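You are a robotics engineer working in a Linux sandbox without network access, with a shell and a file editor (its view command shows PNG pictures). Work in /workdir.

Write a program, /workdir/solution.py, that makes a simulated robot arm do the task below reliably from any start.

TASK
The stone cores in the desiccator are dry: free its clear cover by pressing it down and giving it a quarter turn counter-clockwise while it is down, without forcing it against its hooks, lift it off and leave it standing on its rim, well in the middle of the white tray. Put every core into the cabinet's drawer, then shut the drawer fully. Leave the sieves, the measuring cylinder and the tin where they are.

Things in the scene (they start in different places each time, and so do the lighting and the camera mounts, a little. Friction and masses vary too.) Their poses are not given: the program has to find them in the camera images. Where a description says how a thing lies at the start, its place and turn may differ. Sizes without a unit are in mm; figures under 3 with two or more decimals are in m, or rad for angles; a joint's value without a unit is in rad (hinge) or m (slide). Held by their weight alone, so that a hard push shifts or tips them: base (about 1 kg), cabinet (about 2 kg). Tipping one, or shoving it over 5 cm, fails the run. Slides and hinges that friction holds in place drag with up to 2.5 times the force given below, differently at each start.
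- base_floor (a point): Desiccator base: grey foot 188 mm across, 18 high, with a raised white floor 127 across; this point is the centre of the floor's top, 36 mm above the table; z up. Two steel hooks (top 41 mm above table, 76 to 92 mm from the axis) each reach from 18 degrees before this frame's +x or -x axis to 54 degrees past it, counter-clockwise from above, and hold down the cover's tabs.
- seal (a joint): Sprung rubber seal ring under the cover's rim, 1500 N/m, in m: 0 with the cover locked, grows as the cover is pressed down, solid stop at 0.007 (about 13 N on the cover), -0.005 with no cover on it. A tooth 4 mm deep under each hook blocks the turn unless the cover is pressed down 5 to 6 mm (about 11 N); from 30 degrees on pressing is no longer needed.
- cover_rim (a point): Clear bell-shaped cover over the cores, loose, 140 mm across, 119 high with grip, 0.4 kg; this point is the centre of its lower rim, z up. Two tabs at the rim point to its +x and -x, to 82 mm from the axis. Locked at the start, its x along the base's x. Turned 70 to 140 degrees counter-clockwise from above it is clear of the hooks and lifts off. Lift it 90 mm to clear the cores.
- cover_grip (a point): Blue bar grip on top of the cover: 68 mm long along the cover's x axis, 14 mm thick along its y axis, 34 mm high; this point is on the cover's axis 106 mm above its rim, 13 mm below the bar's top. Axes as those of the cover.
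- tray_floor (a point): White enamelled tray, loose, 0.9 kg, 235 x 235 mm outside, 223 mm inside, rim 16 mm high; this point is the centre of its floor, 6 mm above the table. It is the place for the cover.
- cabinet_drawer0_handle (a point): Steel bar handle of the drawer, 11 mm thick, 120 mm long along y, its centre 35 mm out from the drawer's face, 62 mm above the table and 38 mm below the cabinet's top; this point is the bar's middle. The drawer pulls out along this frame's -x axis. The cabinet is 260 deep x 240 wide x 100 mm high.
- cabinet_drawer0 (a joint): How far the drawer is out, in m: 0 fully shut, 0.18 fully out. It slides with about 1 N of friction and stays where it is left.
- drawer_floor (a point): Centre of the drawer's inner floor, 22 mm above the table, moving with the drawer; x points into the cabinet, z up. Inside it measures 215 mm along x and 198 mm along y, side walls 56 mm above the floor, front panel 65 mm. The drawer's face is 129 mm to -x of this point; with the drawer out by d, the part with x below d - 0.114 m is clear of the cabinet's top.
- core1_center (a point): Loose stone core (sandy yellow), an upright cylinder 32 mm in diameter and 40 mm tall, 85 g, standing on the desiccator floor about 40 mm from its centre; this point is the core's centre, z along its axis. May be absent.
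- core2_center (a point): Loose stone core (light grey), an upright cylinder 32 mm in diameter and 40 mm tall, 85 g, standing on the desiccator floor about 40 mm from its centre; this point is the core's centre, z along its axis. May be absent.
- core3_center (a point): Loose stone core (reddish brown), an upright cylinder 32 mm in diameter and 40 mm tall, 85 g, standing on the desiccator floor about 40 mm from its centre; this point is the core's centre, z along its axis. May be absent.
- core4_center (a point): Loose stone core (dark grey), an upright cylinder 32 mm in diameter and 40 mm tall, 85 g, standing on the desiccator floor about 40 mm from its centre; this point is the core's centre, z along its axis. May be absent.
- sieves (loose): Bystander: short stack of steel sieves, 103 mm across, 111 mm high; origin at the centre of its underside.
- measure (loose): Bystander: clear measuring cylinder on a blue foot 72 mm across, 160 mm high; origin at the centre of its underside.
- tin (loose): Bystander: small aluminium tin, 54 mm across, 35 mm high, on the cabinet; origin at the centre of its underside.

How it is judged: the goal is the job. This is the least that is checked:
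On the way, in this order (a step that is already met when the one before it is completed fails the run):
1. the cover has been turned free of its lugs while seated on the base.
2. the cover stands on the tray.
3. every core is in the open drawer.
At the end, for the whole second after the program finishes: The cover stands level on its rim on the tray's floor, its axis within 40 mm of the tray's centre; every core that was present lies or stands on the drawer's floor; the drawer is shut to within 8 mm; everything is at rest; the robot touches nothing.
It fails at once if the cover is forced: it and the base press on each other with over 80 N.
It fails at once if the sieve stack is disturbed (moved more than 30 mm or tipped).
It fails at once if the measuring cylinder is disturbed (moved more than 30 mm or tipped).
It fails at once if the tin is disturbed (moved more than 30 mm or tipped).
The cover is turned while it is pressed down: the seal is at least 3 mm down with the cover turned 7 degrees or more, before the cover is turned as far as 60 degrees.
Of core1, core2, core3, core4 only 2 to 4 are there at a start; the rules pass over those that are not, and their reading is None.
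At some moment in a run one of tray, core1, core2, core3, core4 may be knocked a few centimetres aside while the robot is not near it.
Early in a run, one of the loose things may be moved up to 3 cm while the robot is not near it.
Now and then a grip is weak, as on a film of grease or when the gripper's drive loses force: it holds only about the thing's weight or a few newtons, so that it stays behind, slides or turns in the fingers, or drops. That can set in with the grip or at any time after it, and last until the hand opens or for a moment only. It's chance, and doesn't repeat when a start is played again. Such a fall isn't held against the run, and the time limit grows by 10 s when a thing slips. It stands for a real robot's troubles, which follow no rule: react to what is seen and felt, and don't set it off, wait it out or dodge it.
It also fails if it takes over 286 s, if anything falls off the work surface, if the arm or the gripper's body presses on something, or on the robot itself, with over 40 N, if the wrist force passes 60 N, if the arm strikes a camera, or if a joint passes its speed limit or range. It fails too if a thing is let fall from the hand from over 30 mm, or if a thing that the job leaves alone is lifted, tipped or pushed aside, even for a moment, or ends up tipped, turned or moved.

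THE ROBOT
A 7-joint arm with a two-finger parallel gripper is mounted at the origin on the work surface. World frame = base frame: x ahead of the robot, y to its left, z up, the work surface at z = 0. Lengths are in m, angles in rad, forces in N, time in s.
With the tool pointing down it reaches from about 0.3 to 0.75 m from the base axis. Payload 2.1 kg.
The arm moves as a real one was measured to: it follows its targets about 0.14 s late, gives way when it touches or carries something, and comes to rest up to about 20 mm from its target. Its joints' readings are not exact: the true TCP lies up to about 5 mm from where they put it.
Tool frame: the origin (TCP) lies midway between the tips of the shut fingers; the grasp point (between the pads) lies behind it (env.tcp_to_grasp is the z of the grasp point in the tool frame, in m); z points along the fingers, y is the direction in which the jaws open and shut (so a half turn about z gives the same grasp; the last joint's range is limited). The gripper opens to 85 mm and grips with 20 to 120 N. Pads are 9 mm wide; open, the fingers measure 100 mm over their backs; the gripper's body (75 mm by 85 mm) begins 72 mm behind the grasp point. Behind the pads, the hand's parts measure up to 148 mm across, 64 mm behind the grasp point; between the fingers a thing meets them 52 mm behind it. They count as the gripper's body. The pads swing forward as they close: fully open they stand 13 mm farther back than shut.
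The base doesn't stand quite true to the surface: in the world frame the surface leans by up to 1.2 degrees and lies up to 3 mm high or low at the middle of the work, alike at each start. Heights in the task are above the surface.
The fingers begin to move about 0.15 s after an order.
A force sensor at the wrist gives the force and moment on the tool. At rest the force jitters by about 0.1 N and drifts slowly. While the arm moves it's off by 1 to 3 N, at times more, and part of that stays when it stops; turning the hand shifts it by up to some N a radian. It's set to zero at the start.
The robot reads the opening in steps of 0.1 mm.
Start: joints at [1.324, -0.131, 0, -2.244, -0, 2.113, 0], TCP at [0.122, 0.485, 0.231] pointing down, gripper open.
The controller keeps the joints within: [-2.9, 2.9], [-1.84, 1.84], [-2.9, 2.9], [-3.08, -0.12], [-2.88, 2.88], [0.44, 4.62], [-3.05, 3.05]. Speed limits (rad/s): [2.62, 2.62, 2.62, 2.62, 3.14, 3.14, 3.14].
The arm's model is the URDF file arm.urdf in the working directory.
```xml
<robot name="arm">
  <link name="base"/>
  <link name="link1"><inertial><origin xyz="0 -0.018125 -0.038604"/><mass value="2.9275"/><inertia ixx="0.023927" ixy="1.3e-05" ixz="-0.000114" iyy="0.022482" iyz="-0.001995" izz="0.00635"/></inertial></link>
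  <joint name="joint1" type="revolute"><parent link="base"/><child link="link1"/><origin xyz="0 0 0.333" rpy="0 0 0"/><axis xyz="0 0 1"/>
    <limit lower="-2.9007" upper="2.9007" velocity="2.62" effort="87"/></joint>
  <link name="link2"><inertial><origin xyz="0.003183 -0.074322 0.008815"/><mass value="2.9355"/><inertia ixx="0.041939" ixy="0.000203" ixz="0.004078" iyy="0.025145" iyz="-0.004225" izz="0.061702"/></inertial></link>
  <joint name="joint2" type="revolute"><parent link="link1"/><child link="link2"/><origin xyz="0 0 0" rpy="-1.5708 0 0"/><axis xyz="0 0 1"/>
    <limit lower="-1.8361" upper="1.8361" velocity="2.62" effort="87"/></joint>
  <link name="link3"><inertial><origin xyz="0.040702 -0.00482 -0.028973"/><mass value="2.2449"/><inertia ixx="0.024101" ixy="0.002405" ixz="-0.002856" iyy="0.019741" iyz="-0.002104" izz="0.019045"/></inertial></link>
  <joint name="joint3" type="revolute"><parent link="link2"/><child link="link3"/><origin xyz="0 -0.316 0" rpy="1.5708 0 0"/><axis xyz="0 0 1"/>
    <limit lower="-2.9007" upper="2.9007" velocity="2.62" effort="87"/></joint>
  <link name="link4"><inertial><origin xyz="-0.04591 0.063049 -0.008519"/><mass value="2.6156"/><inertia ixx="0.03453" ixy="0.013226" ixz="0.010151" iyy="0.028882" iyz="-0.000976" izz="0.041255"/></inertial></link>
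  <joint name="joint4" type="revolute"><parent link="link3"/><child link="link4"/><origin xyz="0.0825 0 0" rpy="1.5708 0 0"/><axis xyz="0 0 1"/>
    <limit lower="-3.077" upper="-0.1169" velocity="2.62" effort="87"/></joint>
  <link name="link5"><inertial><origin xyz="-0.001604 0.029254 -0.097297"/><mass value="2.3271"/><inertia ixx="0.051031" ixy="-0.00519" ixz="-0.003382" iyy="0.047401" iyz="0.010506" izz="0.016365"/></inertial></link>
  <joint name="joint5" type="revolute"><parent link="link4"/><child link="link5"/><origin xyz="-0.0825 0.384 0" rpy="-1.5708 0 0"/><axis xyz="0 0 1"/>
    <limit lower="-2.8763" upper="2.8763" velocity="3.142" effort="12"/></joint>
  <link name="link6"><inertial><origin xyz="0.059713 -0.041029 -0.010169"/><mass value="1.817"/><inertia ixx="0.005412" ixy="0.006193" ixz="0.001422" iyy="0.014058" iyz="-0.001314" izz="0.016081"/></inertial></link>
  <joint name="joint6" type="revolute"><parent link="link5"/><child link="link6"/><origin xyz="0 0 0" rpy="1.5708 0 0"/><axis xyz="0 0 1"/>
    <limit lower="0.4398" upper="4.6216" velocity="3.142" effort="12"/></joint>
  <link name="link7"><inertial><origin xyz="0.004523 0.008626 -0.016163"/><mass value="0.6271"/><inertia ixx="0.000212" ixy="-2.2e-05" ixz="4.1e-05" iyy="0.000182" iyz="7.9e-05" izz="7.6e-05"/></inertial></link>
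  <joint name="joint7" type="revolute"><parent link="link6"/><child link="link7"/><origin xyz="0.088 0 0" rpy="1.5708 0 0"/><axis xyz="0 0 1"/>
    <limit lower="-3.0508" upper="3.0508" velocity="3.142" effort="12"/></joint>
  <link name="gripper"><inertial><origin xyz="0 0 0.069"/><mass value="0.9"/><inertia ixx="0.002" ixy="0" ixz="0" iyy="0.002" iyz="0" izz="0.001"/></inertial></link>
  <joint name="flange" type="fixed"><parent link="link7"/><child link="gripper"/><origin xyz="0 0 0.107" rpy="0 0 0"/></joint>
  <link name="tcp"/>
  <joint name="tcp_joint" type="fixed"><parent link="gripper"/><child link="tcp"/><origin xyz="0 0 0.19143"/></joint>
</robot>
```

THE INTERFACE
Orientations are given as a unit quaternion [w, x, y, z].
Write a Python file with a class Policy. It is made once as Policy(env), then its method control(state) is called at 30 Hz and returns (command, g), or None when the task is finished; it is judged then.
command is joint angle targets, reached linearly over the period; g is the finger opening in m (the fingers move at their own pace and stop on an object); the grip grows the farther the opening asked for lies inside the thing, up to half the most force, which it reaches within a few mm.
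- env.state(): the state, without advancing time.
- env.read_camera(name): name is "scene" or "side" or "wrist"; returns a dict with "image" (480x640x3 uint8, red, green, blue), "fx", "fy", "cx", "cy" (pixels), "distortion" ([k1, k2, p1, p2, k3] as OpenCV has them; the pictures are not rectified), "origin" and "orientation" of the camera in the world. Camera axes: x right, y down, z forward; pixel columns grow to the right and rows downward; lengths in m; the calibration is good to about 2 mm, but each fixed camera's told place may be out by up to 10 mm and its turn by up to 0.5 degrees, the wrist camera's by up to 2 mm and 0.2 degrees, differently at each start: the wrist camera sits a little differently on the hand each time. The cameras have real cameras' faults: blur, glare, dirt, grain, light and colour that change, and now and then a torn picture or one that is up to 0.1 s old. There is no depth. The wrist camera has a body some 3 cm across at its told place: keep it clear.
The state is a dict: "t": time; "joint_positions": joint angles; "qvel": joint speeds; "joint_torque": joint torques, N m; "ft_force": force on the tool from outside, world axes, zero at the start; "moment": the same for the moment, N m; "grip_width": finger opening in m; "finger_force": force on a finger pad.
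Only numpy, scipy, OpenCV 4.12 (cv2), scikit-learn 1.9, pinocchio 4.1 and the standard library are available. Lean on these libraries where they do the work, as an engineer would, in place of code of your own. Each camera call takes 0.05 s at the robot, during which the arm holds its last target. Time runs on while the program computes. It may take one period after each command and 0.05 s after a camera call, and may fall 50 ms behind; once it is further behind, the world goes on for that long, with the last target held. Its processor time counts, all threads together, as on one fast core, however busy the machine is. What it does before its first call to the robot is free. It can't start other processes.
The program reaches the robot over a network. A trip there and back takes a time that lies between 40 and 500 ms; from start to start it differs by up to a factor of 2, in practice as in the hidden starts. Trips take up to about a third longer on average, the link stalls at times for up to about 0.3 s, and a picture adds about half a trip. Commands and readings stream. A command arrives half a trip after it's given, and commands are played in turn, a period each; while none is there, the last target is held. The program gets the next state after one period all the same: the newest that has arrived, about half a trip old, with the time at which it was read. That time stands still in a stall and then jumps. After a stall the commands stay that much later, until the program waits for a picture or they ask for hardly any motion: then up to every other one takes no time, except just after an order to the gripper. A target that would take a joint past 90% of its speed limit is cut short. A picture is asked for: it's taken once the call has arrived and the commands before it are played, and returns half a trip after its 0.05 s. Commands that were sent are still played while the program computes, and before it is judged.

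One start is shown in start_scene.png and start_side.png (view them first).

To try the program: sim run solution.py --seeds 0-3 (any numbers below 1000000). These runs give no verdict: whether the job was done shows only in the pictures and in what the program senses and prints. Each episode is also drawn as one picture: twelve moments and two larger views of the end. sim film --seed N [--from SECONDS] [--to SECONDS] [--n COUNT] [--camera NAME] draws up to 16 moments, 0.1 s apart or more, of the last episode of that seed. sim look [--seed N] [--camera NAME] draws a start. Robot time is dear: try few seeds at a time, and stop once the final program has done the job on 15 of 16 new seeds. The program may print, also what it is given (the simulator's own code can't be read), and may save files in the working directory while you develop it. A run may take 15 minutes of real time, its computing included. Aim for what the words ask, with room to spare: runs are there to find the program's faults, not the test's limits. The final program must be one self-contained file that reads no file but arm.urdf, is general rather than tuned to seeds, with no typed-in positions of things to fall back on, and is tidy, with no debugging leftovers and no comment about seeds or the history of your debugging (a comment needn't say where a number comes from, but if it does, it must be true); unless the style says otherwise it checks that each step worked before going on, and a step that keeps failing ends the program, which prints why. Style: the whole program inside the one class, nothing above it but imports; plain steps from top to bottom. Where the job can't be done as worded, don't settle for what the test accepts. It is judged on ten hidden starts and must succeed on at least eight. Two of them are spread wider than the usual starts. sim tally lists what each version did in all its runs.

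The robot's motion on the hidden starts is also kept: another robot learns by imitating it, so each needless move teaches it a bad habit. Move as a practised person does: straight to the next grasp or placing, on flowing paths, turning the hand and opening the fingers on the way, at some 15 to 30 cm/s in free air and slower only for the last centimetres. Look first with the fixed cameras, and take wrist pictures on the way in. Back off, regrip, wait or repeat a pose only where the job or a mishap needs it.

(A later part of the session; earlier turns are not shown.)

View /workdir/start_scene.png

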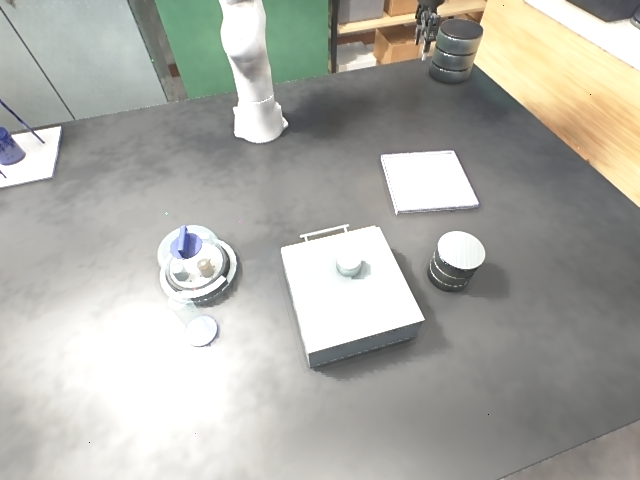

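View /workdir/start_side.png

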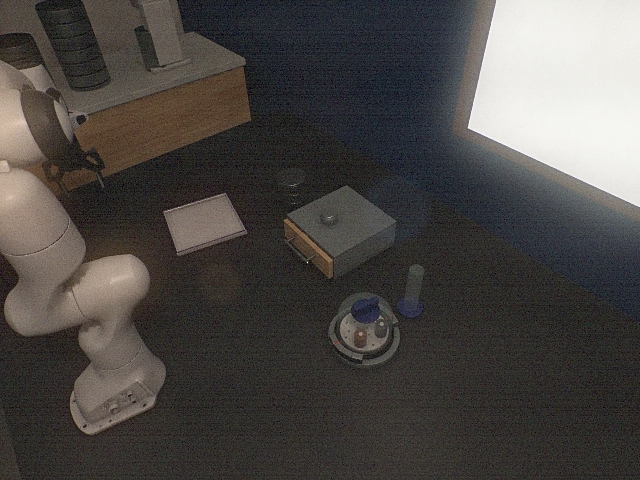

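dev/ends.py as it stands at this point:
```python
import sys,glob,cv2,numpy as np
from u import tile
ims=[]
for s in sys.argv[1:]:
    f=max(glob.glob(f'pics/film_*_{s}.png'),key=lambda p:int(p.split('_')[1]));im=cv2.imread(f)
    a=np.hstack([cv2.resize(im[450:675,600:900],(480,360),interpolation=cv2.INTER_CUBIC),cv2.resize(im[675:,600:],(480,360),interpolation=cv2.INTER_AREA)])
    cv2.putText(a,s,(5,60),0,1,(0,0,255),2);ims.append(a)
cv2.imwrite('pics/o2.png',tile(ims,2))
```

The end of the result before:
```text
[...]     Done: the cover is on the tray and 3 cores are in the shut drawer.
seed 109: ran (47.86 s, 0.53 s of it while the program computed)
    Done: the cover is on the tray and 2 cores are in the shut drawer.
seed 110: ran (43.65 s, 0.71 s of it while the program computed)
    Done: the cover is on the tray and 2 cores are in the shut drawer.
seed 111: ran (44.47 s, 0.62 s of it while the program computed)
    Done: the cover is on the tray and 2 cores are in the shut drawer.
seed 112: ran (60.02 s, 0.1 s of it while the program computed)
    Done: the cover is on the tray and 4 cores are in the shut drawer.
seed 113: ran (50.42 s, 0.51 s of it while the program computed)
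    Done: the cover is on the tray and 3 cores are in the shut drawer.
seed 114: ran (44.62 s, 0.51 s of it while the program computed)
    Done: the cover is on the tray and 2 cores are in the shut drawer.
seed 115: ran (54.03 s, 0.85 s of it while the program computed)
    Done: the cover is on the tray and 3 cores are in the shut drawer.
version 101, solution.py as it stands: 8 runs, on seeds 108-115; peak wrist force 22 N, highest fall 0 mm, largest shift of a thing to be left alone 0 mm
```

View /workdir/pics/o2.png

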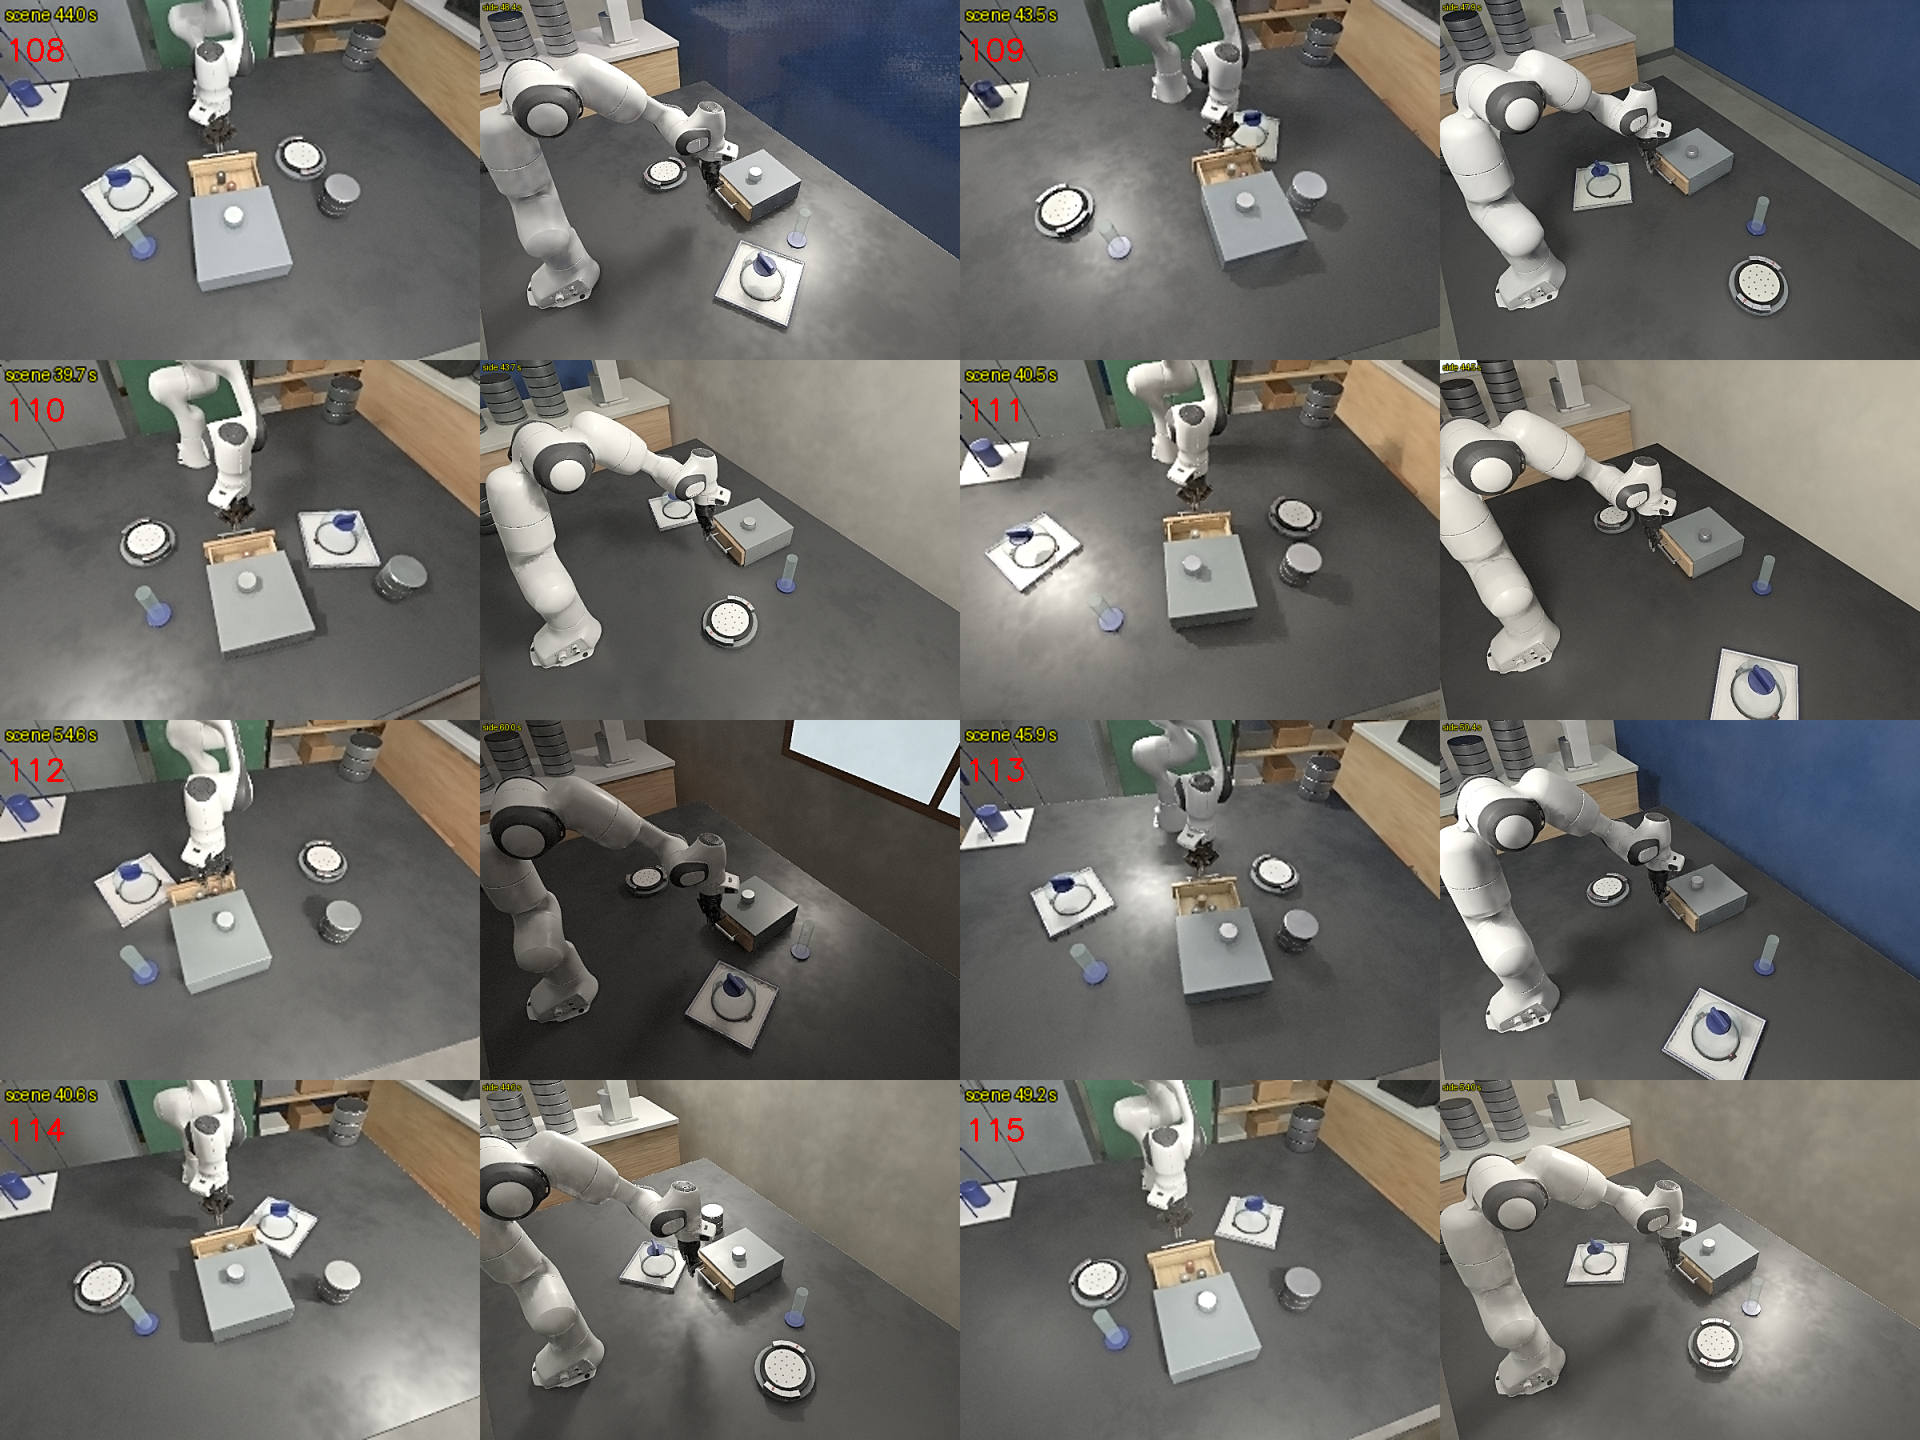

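```bash
cd /workdir; md5sum solution.py; for s in $(seq 116 123); do (sim run solution.py --seeds $s > data/fin_$s.txt 2>&1) & while [ $(jobs -r | wc -l) -ge 4 ]; do sleep 1; done; done; wait; for s in $(seq 116 123); do cat data/fin_$s.txt; done | grep -v -E "1 run|printed|drawn|peaks"; python dev/ends.py $(seq 116 123); sim tally | tail -1
```

```text
4f2238be5c2531ad36e924e2a1b033fa  solution.py
seed 116: ran (43.94 s, 0.64 s of it while the program computed)
    Done: the cover is on the tray and 2 cores are in the shut drawer.
seed 117: ran (41.83 s, 0.59 s of it while the program computed)
    Done: the cover is on the tray and 2 cores are in the shut drawer.
seed 118: ran (2.24 s, 0.28 s of it while the program computed)
    Stopped: the fixed cameras do not show the desiccator, the tray and the cabinet
seed 119: ran (41.76 s, 0.52 s of it while the program computed)
    Done: the cover is on the tray and 2 cores are in the shut drawer.
seed 120: ran (41.22 s, 0.59 s of it while the program computed)
    Done: the cover is on the tray and 2 cores are in the shut drawer.
seed 121: ran (52.23 s, 0.6 s of it while the program computed)
    Done: the cover is on the tray and 3 cores are in the shut drawer.
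seed 122: ran (56.43 s, 0.82 s of it while the program computed)
    Something is in the way in the drawer; choosing another place.
    Done: the cover is on the tray and 3 cores are in the shut drawer.
seed 123: ran (42.34 s, 0.52 s of it while the program computed)
    Done: the cover is on the tray and 2 cores are in the shut drawer.
version 101, solution.py as it stands: 16 runs, on seeds 108-123; peak wrist force 23 N, highest fall 1 mm, largest shift of a thing to be left alone 0 mm
Traceback (most recent call last):
  File "/workdir/dev/ends.py", line 5, in <module>
    f=max(glob.glob(f'pics/film_*_{s}.png'),key=lambda p:int(p.split('_')[1]));im=cv2.imread(f)
ValueError: max() iterable argument is empty
```

```bash
cd /workdir; cat data/fin_118.txt; python dev/ends.py 116 117 119 120 121 122 123; sim look --seed 118 --camera scene; sim look --seed 118 --camera side; cat solution.py | sed -n 1,520p
```

View /workdir/pics/o2.png

```text
seed 118: ran (2.24 s, 0.28 s of it while the program computed)
  peaks (forces smoothed over 0.04 s; joint_speed as a share of its limit): {'wrist_N': 0.05, 'joint_speed': 0.0}
  printed:
    Stopped: the fixed cameras do not show the desiccator, the tray and the cabinet
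1 run
picture: /workdir/pics/look_5.png
picture: /workdir/pics/look_6.png
import cv2
import numpy as np
import pinocchio as pin
from scipy.spatial.transform import Rotation


class Policy:
    """Moves the desiccator's cover to the tray and shuts the cores away in the drawer.

    The job is a generator that advances by one control period at each yield.
    A pose is [x, y, z, yaw] in the frame of the work surface; the hand points down.
    Things are found by matching models of their outlines against the pictures.
    """

    DT = 1 / 30
    FAST, STEADY, SLOW = 0.27, 0.17, 0.07

    # The surface's lean and height in the robot's frame, measured with the wrist camera.
    SURFACE_LEAN, SURFACE_HEIGHT = (-0.0155, 0.012, 0.0), 0.004

    # The arm's servo and friction, fitted to its logged motion and joint torques.
    JOINT_STIFFNESS, FLANGE_STIFFNESS = (40, 30, 50, 25, 35, 25, 10), (400, 400, 400, 15, 15, 15)
    JOINT_DAMPING, FLANGE_DAMPING = (4, 6, 5, 5, 3, 2, 1), (37, 37, 37, 2, 2, 2)
    JOINT_FRICTION, UNMODELLED_WEIGHT = (0.9, 1.4, 0, 0.9, 0.3, 0.45, 0.37), 2.2

    # Heights. The cover's pose is that of the blue disc under its bar.
    DISC_ABOVE_RIM, DISC_WHEN_LOCKED, TCP_ABOVE_DISC = 0.090, 0.117, 0.002
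    BASE_FLOOR, TRAY_FLOOR, DRAWER_FLOOR = 0.036, 0.006, 0.022
    TCP_BELOW_CORE, TCP_AT_HANDLE, CARRY = 0.006, 0.051, 0.12

    # Finger openings that mean a sound grip.
    BAR_WIDTH, HANDLE_WIDTH, CORE_WIDTH = (0.009, 0.0145), (0.003, 0.013), (0.025, 0.044)

    # Kinds of edge: the inside is brighter, bluer or redder, or it just differs.
    BRIGHT, BLUE, RED, ANY = range(4)

    def __init__(self, env):
        cv2.setNumThreads(1)
        self.env = env
        self.set_up_arm()
        self.set_up_shapes()
        self.steps = self.job()

    def control(self, state):
        self.state = state
        try:
            next(self.steps)
        except StopIteration:
            return None
        except RuntimeError as reason:
            print("Stopped:", reason)
            return None
        return self.servo(), self.opening

    # ---------------------------------------------------------------- the job

    def job(self):
        self.take_over_arm()
        self.survey()
        yield from self.move_cover_to_tray()
        yield from self.open_drawer()
        yield from self.stow_cores()
        yield from self.shut_drawer()
        yield from self.check_cover_on_tray()
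        print("Done: the cover is on the tray and %d cores are in the shut drawer." % len(self.stowed))

    def survey(self):
        """Finds everything with the two fixed cameras."""
        middle, reach = np.array([0.5, 0, 0, 0]), (0.36, 0.66)
        for _ in range(3):
            views = [self.look("scene"), self.look("side")]
            self.base, base_score = self.search(views, self.desiccator_shape, middle, reach, 0.006)
            self.tray, tray_score = self.search(views, self.tray_shape, middle, reach, 0.006, self.angles(0, 85, 5))
            self.cabinet, cabinet_score = self.search(
                views, self.cabinet_shape, middle, (0.3, 0.4), 0.006, self.angles(-40, 40, 4))
            if base_score > 0.35 and min(tray_score, cabinet_score) > 0.55:
                break
        else:
            raise RuntimeError("the fixed cameras do not show the desiccator, the tray and the cabinet")
        self.cover = self.shifted(self.base, z=self.DISC_WHEN_LOCKED)
        yaws = self.angles(-90, 85, 5)
        by_yaw = sum(self.scores(view, self.cover_shape, self.cover, 0.016, 0.002, yaws).max((1, 2)) for view in views)
        self.cover[3] = yaws[by_yaw.argmax()]
        taken = [(self.base, 0.13), (self.shifted(self.cabinet, x=0.12), 0.16)]
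        self.sieves = self.search(views, self.sieves_shape, middle, reach, 0.006, skip=taken)[0]
        self.measure = self.search(views, self.measure_shape, middle, reach, 0.006, skip=taken)[0]
        self.locked = True
        self.stowed, self.misses, self.dropped = [], [], None  # cores in the drawer, failed grasps, where one fell
        self.counts = [2, 2]  # the number of cores according to each look; there are never fewer than two
        self.count_cores(views)

    # ---------------------------------------------------------------- the cover

    def move_cover_to_tray(self):
        for attempt in range(6):
            if not (yield from self.grasp_cover(any_turn=attempt > 0 or not self.locked)):
                print("The grip on the cover is poor; gripping again.")
            elif self.locked and not (yield from self.unlock_cover(first_try=attempt == 0)):
                print("The cover is not free yet; gripping again.")
            elif (yield from self.carry_cover()):
                return
            else:
                print("The cover did not reach the tray; fetching it again.")
            yield from self.release(0.045)
            yield from self.move((self.at_height(self.goal, max(self.goal[2], 0.2)), self.STEADY))
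            if not self.locked:
                self.find_loose_cover()
        raise RuntimeError("the cover could not be brought to the tray")

    def find_loose_cover(self):
        """Finds the cover's blue disc near the hand with all cameras, at any height it may have come to rest at."""
        views = [self.look(camera) for camera in ("scene", "side", "wrist")]
        found = [self.search(views, self.disc_shape, self.at_height(self.goal, z), 0.27, 0.006, [self.goal[3]])
                 for z in (0.092, 0.105, 0.122, 0.145, 0.166)]
        self.cover, score = max(found, key=lambda item: item[1])
        if score < 0.2:
            raise RuntimeError("the cover is not standing upright anywhere near")

    def grasp_cover(self, any_turn):
        room = 2.0 if self.locked else 0
        hover = self.facing(self.shifted(self.cover, z=0.08), room)
        yield from self.move(*self.route(hover), opening=0.045)
        yaws = self.cover[3] + (self.angles(-90, 84, 6) if any_turn else self.angles(-24, 24, 4))
        spread = [0.01, 0.01, 0.002, 0.2, 0.002, 0.002] if self.locked else [0.01, 0.01, 0.01, 0.2, 0.1, 0.1]
        self.cover = self.locate("cover", self.cover_shape, self.cover, 0.05, 0.003, yaws, spread)
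        grip = self.facing(self.shifted(self.cover, z=self.TCP_ABOVE_DISC), room)
        yield from self.descend(grip, 0.04)
        return (yield from self.grip(*self.BAR_WIDTH))

    def unlock_cover(self, first_try):
        """Presses the cover down and turns it until the wrist camera shows a quarter turn from the hooks."""
        self.goal[:3] = self.hand()[:3]
        turned = 0.0 if first_try else self.turn_from_hooks()
        stuck = False
        for _ in range(5):
            rolling = turned < np.radians(32) or stuck and turned < np.radians(70)
            wrist_room = self.joints[6] + 2.98
            if turned > np.radians(81) or wrist_room < (1.1 if rolling else 0.15):
                break
            before, yaw = turned, self.goal[3]
            yield from self.press(12.5 if rolling else 5.0)
            if rolling:
                yield from self.roll_cover(12.5)
            else:
                stroke = min(np.radians(92) - turned, wrist_room)
                yield from self.move((self.shifted(self.goal, yaw=stroke), 0.2), blend=0.2)
            if not self.holds(*self.BAR_WIDTH):
                turned = 0.0
                break
            turned = self.turn_from_hooks()
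            stuck = turned - before < 0.3 * (self.goal[3] - yaw)
        self.locked = turned < np.radians(78)
        self.cover = self.at_height(self.hand(), self.DISC_WHEN_LOCKED)
        if self.locked:
            yield from self.press(0.0)
        return not self.locked

    def press(self, force):
        """Changes the downward push to force, moving with the seal's spring."""
        change = force + self.push[2]
        travel = (max(force, 3.5) - max(-self.push[2], 3.5)) / 1500
        for _ in range(12):
            self.push[2] -= change / 12
            self.goal = self.shifted(self.goal, z=-travel / 12)
            yield

    def roll_cover(self, force):
        """Turns the pressed cover past the teeth.

        The pressed seal grips harder than the table does, so a plain twist would spin the whole
        desiccator. Leaning the pressure round the rim lets the cover roll on the seal instead.
        """
        tick, last = 0, 80
        while tick < last:
            tick += 1
            if not self.holds(*self.BAR_WIDTH):
                last = min(last, tick + 10)
            ease = np.sin(np.pi / 2 * min(1, tick / 10, (last - tick) / 10)) ** 2
            phase = 2 * np.pi * 1.5 * tick * self.DT
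            self.lean = np.radians(2.3) * ease * np.array([np.cos(phase), np.sin(phase), 0])
            sink = 0.05 * (force - self.force()[2]) / 700 * (tick > 5)
            self.goal = self.shifted(self.goal, z=-sink, yaw=0.42 * self.DT * ease)
            yield

    def turn_from_hooks(self):
        """How far the held cover is turned from its locked position."""
        for _ in range(3):
            view = self.look("wrist")
            hand = self.hand()
            base = self.search([view], self.base_shape, hand * [1, 1, 0, 0], 0.012, 0.002)[0]
            self.base = self.fit(view, self.base_shape, base, [0.01, 0.01, 0.002])
            turns = self.angles(-12, 150, 1.5)
            by_turn = self.scores(view, self.hook_shape, self.base, 0.001, 0.001, hand[3] - turns).max((1, 2))
            if by_turn.max() > 0.17:
                return turns[by_turn.argmax()] - np.radians(2)
        raise RuntimeError("the hooks cannot be seen")

    def carry_cover(self):
        def lost():
            return self.state["grip_width"] < 0.006

        def hooked():
            return self.force()[2] < -12

        rim = self.DISC_ABOVE_RIM + self.TCP_ABOVE_DISC
        start = self.hand()
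        self.goal[:3], self.push[2], self.tracking = start[:3], 4.0, True
        near_base = np.linalg.norm((start - self.base)[:2]) < 0.2
        top = np.r_[start[:2], max(start[2] + 0.04, rim + (0.122 if near_base else 0.09)), self.goal[3]]
        hover = self.facing(np.r_[self.tray[:2], rim + 0.06, self.cabinet[3] + np.pi / 2])
        self.lead_in = [(self.shifted(self.goal, z=0.012), self.SLOW), (top, self.STEADY)]
        stopped = yield from self.move(*self.route(hover, 0.095, rim), until=lambda: lost() or hooked())
        if stopped and not lost():
            self.locked = near_base
            yield from self.move((start, self.SLOW), until=lambda: self.force()[2] > 3)
        elif not stopped:
            yaws = self.tray[3] + self.angles(-44, 44, 4)
            self.tray = self.locate("tray", self.tray_shape, self.tray, 0.08, 0.004, yaws, [0.01, 0.01, 0.002, 0.2])
            spot = np.r_[self.tray[:2], self.tray[2] + self.TRAY_FLOOR + rim, hover[3]]
            self.tare = self.state["ft_force"]
            yield from self.move((self.shifted(spot, z=0.03), self.STEADY), (self.shifted(spot, z=0.008), self.SLOW),
                                 (self.shifted(spot, z=-0.016), 0.035), blend=0.3,
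                                 until=lambda: lost() or self.force()[2] > 4.5 and self.hand()[2] < spot[2] + 0.03)
        if stopped or lost():
            return False
        self.cover = self.at_height(self.hand(), self.tray[2] + self.TRAY_FLOOR + self.DISC_ABOVE_RIM)
        yield from self.release(0.034, meanwhile=self.count_cores)
        self.lead_in = [(self.shifted(self.goal, z=0.06), self.STEADY)]
        return True

    def check_cover_on_tray(self):
        """Centres the cover again if it, or the tray, has been knocked aside."""
        for _ in range(3):
            # At these heights the outlines match best from the fixed cameras' slanting view.
            rim, disc, sightings = self.at_height(self.tray, 0.004), self.at_height(self.cover, 0.091), []
            for view in (self.look("scene"), self.look("side")):
                yaws = self.tray[3] + self.angles(-44, 44, 4)
                tray, tray_score = self.search([view], self.tray_shape, rim, 0.08, 0.003, yaws)
                cover, cover_score = self.search([view], self.disc_shape, disc, 0.1, 0.003)
                sightings.append((min(tray_score, cover_score), tray, cover))
            score, tray, cover = max(sightings, key=lambda sighting: sighting[0])
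            if score < 0.25:
                print("The fixed cameras have no clear view of the cover on the tray.")
                return
            if np.linalg.norm((cover - tray)[:2]) < 0.022:
                return
            print("The cover is off the tray's middle; setting it down again.")
            self.tray[:2], self.cover[:2] = tray[:2], cover[:2]
            self.lead_in = [(self.shifted(self.goal, z=0.04), self.STEADY)]
            yield from self.move_cover_to_tray()
            yield from self.move(*self.route(self.shifted(self.shut, x=-0.1, z=0.16)))
        raise RuntimeError("the cover does not stay in the middle of the tray")

    # ---------------------------------------------------------------- the drawer

    def open_drawer(self):
        def on_handle():
            return self.HANDLE_WIDTH[0] < self.state["grip_width"] < self.HANDLE_WIDTH[1]

        self.shut = self.shifted(self.cabinet, x=-0.05)
        self.out = 0.01
        for _ in range(4):
            yield from self.sight_drawer()
            wanted = np.clip(self.room_for_drawer() - 0.008, 0.085, 0.135)
            enough = max(wanted - 0.015, 0.076)
            if self.out > enough:
                return
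            handle = self.facing(self.shifted(self.shut, x=-self.out, z=self.TCP_AT_HANDLE, yaw=np.pi / 2))
            yield from self.descend(handle, 0.05)
            yield from self.grip(*self.HANDLE_WIDTH)
            if on_handle():
                start = self.hand()
                pull = self.shifted(self.shut, x=self.out - wanted) - self.shut
                self.push[:2] = 1.5 * pull[:2] / np.linalg.norm(pull)
                yield from self.move((self.goal + pull, 0.15),
                                     until=lambda: np.linalg.norm(self.force()) > 18 or not on_handle())
                yield from self.wait(0.1)
                self.out += np.linalg.norm((self.hand() - start)[:2])
            pulled = on_handle() and self.out > enough
            yield from self.release(0.03, meanwhile=self.count_cores)
            self.lead_in = [(self.at_height(self.goal, self.CARRY), self.STEADY)]
            if pulled:
                return
            print("The drawer is not open yet; pulling again.")
        raise RuntimeError("the drawer does not open")

    def sight_drawer(self):
        """Measures from above where the handle sits when shut, and how far the drawer is out."""
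        handle = self.shifted(self.shut, x=-self.out)
        hover = self.facing(self.shifted(handle, z=0.16, yaw=np.pi / 2))
        yield from self.move(*self.route(self.shifted(hover, x=0.015)), opening=0.034)
        yaws = handle[3] + self.angles(-8, 8, 2)
        handle = self.locate("handle", self.handle_shape, handle, 0.05, 0.002, yaws, [0.01, 0.01, 0.002, 0.2])
        if self.out < 0.04:  # the cabinet's front edge is in view as well
            edge = self.shifted(handle, x=0.05 + self.out)
            self.cabinet = self.search([self.view], self.cabinet_front_shape, edge, 0.024, 0.001, [handle[3]])[0]
        self.out = max(self.relative(handle, self.cabinet)[0] - 0.05, 0)
        self.shut = self.shifted(handle, x=self.out)
        self.cabinet = self.shifted(self.shut, x=0.05)

    def room_for_drawer(self):
        """How far the drawer can come out before it meets the tray or the desiccator, or is too close to reach."""
        outline = np.r_[self.placed(self.box(-0.1175, 0.1175, 0.1175, 0, self.ANY, 100, 100), self.tray)[0],
                        self.placed(self.circle(0.094, 0, self.ANY, 200), self.base)[0]]
        x, y = self.relative(self.shut, outline).T
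        nearest = x[(abs(y) < 0.117) & (x < 0.05)].max(initial=-1)
        return min(0.035 - nearest, np.linalg.norm(self.shut[:2]) - 0.31)

    def shut_drawer(self):
        """Pushes the handle home with the closed fingers, gently, as the cabinet slides easily."""
        drags = [0.0]

        def gap():
            return -self.relative(home, self.hand())[0]

        def at_stop():
            if gap() > 0.006:
                drags.append(self.sideways_force(home))
                return np.linalg.norm(self.force()) > 14
            return self.sideways_force(home) > np.median(drags[-8:]) + 1.3

        for _ in range(3):
            home = self.shifted(self.shut, x=-0.0115, z=self.TCP_AT_HANDLE)
            start = self.shifted(home, x=-self.out - 0.02)
            legs = self.route(self.at_height(start, self.CARRY)) + [(start, self.STEADY)]
            legs += [(self.shifted(home, x=-x), speed) for x, speed in
                     ((self.out - 0.004, self.SLOW), (0.022, 0.13), (0.009, 0.045), (-0.009, 0.018)) if x < self.out]
            self.tare = self.state["ft_force"]
            stopped = yield from self.move(*legs, blend=0.5, until=at_stop, opening=0.004)
            self.out = max(gap(), 0)
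            away = [(self.shifted(self.goal, x=-0.02), 0.1), (self.shifted(self.goal, x=-0.04, z=0.06), self.STEADY)]
            if stopped and self.out < 0.004:
                yield from self.move(*away, blend=0.4)
                return
            self.lead_in = away
            yield from self.sight_drawer()
            if self.out < 0.004:
                return
            print("The drawer is still %.0f mm out; pushing again." % (1000 * self.out))
        raise RuntimeError("the drawer does not shut")

    # ---------------------------------------------------------------- the cores

    def stow_cores(self):
        for _ in range(14):
            place = self.base if self.missing() or self.standing else self.leftover()
            if place is None:
                return
            cores = (yield from self.sight_cores(place)) if self.dropped is None else []
            if not cores and not self.missing():
                return
            cores = cores or (yield from self.hunt_for_cores())
            if cores:
                if (yield from self.grasp_core(cores)):
                    yield from self.carry_core(cores[0])
                self.lead_in = [(self.at_height(self.goal, self.CARRY), self.STEADY)]
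        raise RuntimeError("a core cannot be brought to the drawer")

    def missing(self):
        return max(max(self.counts) - len(self.stowed), 0)

    def count_cores(self, views=None):
        """Notes from the fixed cameras which cores stand on the desiccator, and how many that makes in all."""
        views = self.fixed_views = views or [self.look("scene"), self.look("side")]
        for view in views:
            view["eye"] += (self.base - self.base_seen_in(view, [0.01, 0.01]))[:3]
        self.standing = self.standing_cores(views, 0.45)
        self.counts.append(len(self.stowed) + len(self.standing))
        self.standing = self.standing or self.standing_cores(views, 0.3)  # a faint one is worth a closer look
        return views

    def leftover(self):
        """Where the fixed cameras show what may be a core that was knocked over before it was counted, or None."""
        if len(self.stowed) < 4:
            poses = self.resting_poses(self.base, 0.17)
            scores = np.max([self.likeness_in_parts(view, poses) for view in self.fixed_views], axis=0)
            if scores.max() > 0.43:
                return poses[scores.argmax()]
        return None

    def sight_cores(self, place):
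        """The cores about the desiccator, seen with the wrist camera on the way down to the next one."""
        hover = self.shifted(self.plan_grasp(self.standing), z=0.1) if self.standing else self.lookout(place)
        yield from self.move(*self.route(hover), opening=0.052)
        view = self.look("wrist")
        self.base = self.base_seen_in(view, [0.01, 0.01, 0.002])
        cores = self.standing_cores([view], 0.55, expected=self.standing)
        self.counts.append(len(self.stowed) + len(cores))
        if cores and self.standing and max(len(cores), len(self.standing)) >= self.missing():
            return cores
        return [core for score, core in self.loose_cores(view) if score > 0.39]

    def hunt_for_cores(self):
        """Looks from higher up for a core that has been dropped or knocked away."""
        front = self.shifted(self.shut, x=-self.out)
        places = [self.base, (self.base + front) / 2, self.shifted(self.base, x=0.07), front]
        dropped, self.dropped, faint = self.dropped, None, []
        for place in places if dropped is None else [dropped] + places:
            yield from self.move(*self.route(self.lookout(place)), opening=0.052)
            found = self.loose_cores(self.look("wrist"), drawer_too=dropped is not None)
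            faint += found
            cores = [core for score, core in found if score > 0.39]
            if cores:
                break
        cores = cores or [core for score, core in sorted(faint, key=lambda item: -item[0])[:1]]
        if cores and self.in_drawer(cores[0]):
            print("The core has fallen into the drawer.")
            self.stowed.append(cores[0])
            return []
        if not cores:
            self.counts.remove(max(self.counts))  # a count that no other look bears out was a misreading
            if self.missing():
                raise RuntimeError("a core is missing and cannot be found")
        return cores

    def lookout(self, place):
        pose = self.shifted(np.r_[place[:2], 0.24, self.shut[3]], x=0.03)
        pose[:2] *= min(1, 0.74 / np.linalg.norm(pose[:2]))
        return pose

    def in_drawer(self, cores):
        x, y = self.relative(self.shut, cores).T
        return (x > 0.07 - self.out) & (x < 0.06) & (abs(y) < 0.085)

    def plan_grasp(self, cores):
        """The grasp on the first core that keeps the hand clearest of everything else."""
        core = cores[0]
        others = [c for c in cores + self.standing if np.linalg.norm((c - core)[:2]) > 0.025]
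        discs = [(c[0], c[1], 0.024 - 0.007 * abs(c[5]), c[2] + 0.02) for c in others]
        x, y, radius, top = np.array(discs + self.obstacles(self.out) + [(*self.base[:2], 0.094, 0.03)]).T
        hand = [(0, 0.045, 0.08)] + [part for k in (-1, 1) for part in ((0.03 * k, 0.014, 0), (0.05 * k, 0.025, 0.04))]

        def cost(pose):
            overlap = 0
            for offset, size, height in hand:
                part = self.shifted(pose, y=offset, z=height)
                overlap += (np.maximum(radius + size - np.hypot(part[0] - x, part[1] - y), 0) * (top > part[2])).max()
            tried = sum(np.linalg.norm((pose - miss) * [1, 1, 0, 0.04]) < 0.012 for miss in self.misses)
            return 200 * overlap + tried + abs(pose[3] - self.shut[3])

        turns = self.angles(-90, 90, 10)
        if abs(core[5]) < 0.96:  # a leaning core is held across its axis, a lying one by its ends as well
            period = np.pi if abs(core[5]) > 0.2 else np.pi / 2
            turns = (np.arctan2(core[4], core[3]) - self.shut[3]) % period + period * np.arange(-2, 2)
            turns = turns[abs(turns) < 1.75]
        return min((np.r_[core[:2], core[2] - self.TCP_BELOW_CORE, yaw] for yaw in self.shut[3] + turns), key=cost)

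    def grasp_core(self, cores):
        core, grasp = cores[0], self.plan_grasp(cores)
        self.opening = 0.052 if abs(core[5]) > 0.96 else 0.06
        self.lead_in = self.route(self.at_height(grasp, self.CARRY))
        blocked = yield from self.descend(grasp, 0.045)
        if (not blocked or self.hand()[2] < grasp[2] + 0.012) and (yield from self.grip(*self.CORE_WIDTH)):
            return True
        print("The grip on the core failed; trying again.")
        self.misses.append(grasp)
        self.standing = []
        yield from self.release(0.052)
        return False

    def carry_core(self, core):
        def lost():
            return self.state["grip_width"] < 0.02

        def landed():
            return self.force()[2] > 6 and self.goal[2] < 0.09 and self.in_drawer(self.goal)

        self.counts += 2 * [len(self.stowed) + 1]  # a core in the hand is no misreading
        self.tracking, self.push[2] = True, 0.8
        floor = self.DRAWER_FLOOR + 0.02 * abs(core[5]) + 0.016 * np.linalg.norm(core[3:5]) - self.TCP_BELOW_CORE
        self.lead_in = [(self.at_height(self.goal, self.CARRY), self.STEADY)]
        taken, height = list(self.stowed), self.CARRY
        for allowance in (0.016, 0.016, 0.026):  # stopping high everywhere means the core has slid down the fingers
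            slot = self.at_height(self.free_slot(taken), floor)
            yield from self.move(*self.route(self.at_height(slot, height)), (self.shifted(slot, z=0.025), self.STEADY),
                                 (self.shifted(slot, z=-0.001), 0.055), blend=0.5, until=lambda: lost() or landed())
            if lost():
                print("The core slipped out of the fingers.")
                self.push[2] = 0
                self.dropped = self.hand() if np.linalg.norm(self.hand()[:2] - core[:2]) > 0.03 else None
                return
            if self.hand()[2] < floor + allowance:
                break
            print("Something is in the way in the drawer; choosing another place.")
            taken, height = taken + [slot], 0.095
            yield from self.move((self.at_height(self.goal, height), self.STEADY), blend=0.3)
        else:
            raise RuntimeError("there is no free place in the drawer")
        self.stowed.append(slot)
        yield from self.release(self.state["grip_width"] + 0.015, meanwhile=self.count_cores)

    def free_slot(self, taken):
        """The next of four staggered places in the open part of the drawer, or else the roomiest spot."""
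        front = 0.08 - self.out + (self.out - 0.085) / 4
        back = 0.023 - max(self.out - 0.1, 0) / 2
        side = np.sign(self.relative(self.shut, self.base)[1])
        spots = [(back, -0.042), (front, -0.014), (back, 0.014), (front, 0.042)]
        spots += [(x, y) for x in (front, back) for y in np.linspace(-0.042, 0.042, 7)]
        slots = [self.shifted(self.shut, x=x, y=side * y) for x, y in spots]
        return max(slots, key=lambda slot: min([0.03] + [np.hypot(*self.relative(slot, c) * (1, 0.6)) for c in taken]))

    # ---------------------------------------------------------------- finding cores: rows of centre and axis

    def standing_cores(self, views, least, expected=()):
        """The cores that any of the views shows upright on the desiccator's floor, more readily where expected.

        The farthest comes first: with the hand over it, the fingers hide none of the others.
        """
        poses = self.core_poses(self.base, 0.051, 0.0015, self.base[2] + self.BASE_FLOOR + 0.02, [(0, 1)])
        scores = np.max([self.likeness(view, poses) for view in views], axis=0)
        for core in expected:
            scores[np.linalg.norm((poses - core)[:, :2], axis=1) < 0.007] *= 1.7
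        cores = []
        while len(cores) + len(self.stowed) < 4 and scores.max() > least:
            distance = np.linalg.norm(poses - poses[scores.argmax()], axis=1)
            cores.append(poses[(distance < 0.005) & (scores > 0.9 * scores.max())].mean(0))
            scores[distance < 0.031] = 0
        return sorted(cores, key=lambda core: -self.relative(self.cabinet, core)[0])

    def loose_cores(self, view, drawer_too=False):
```

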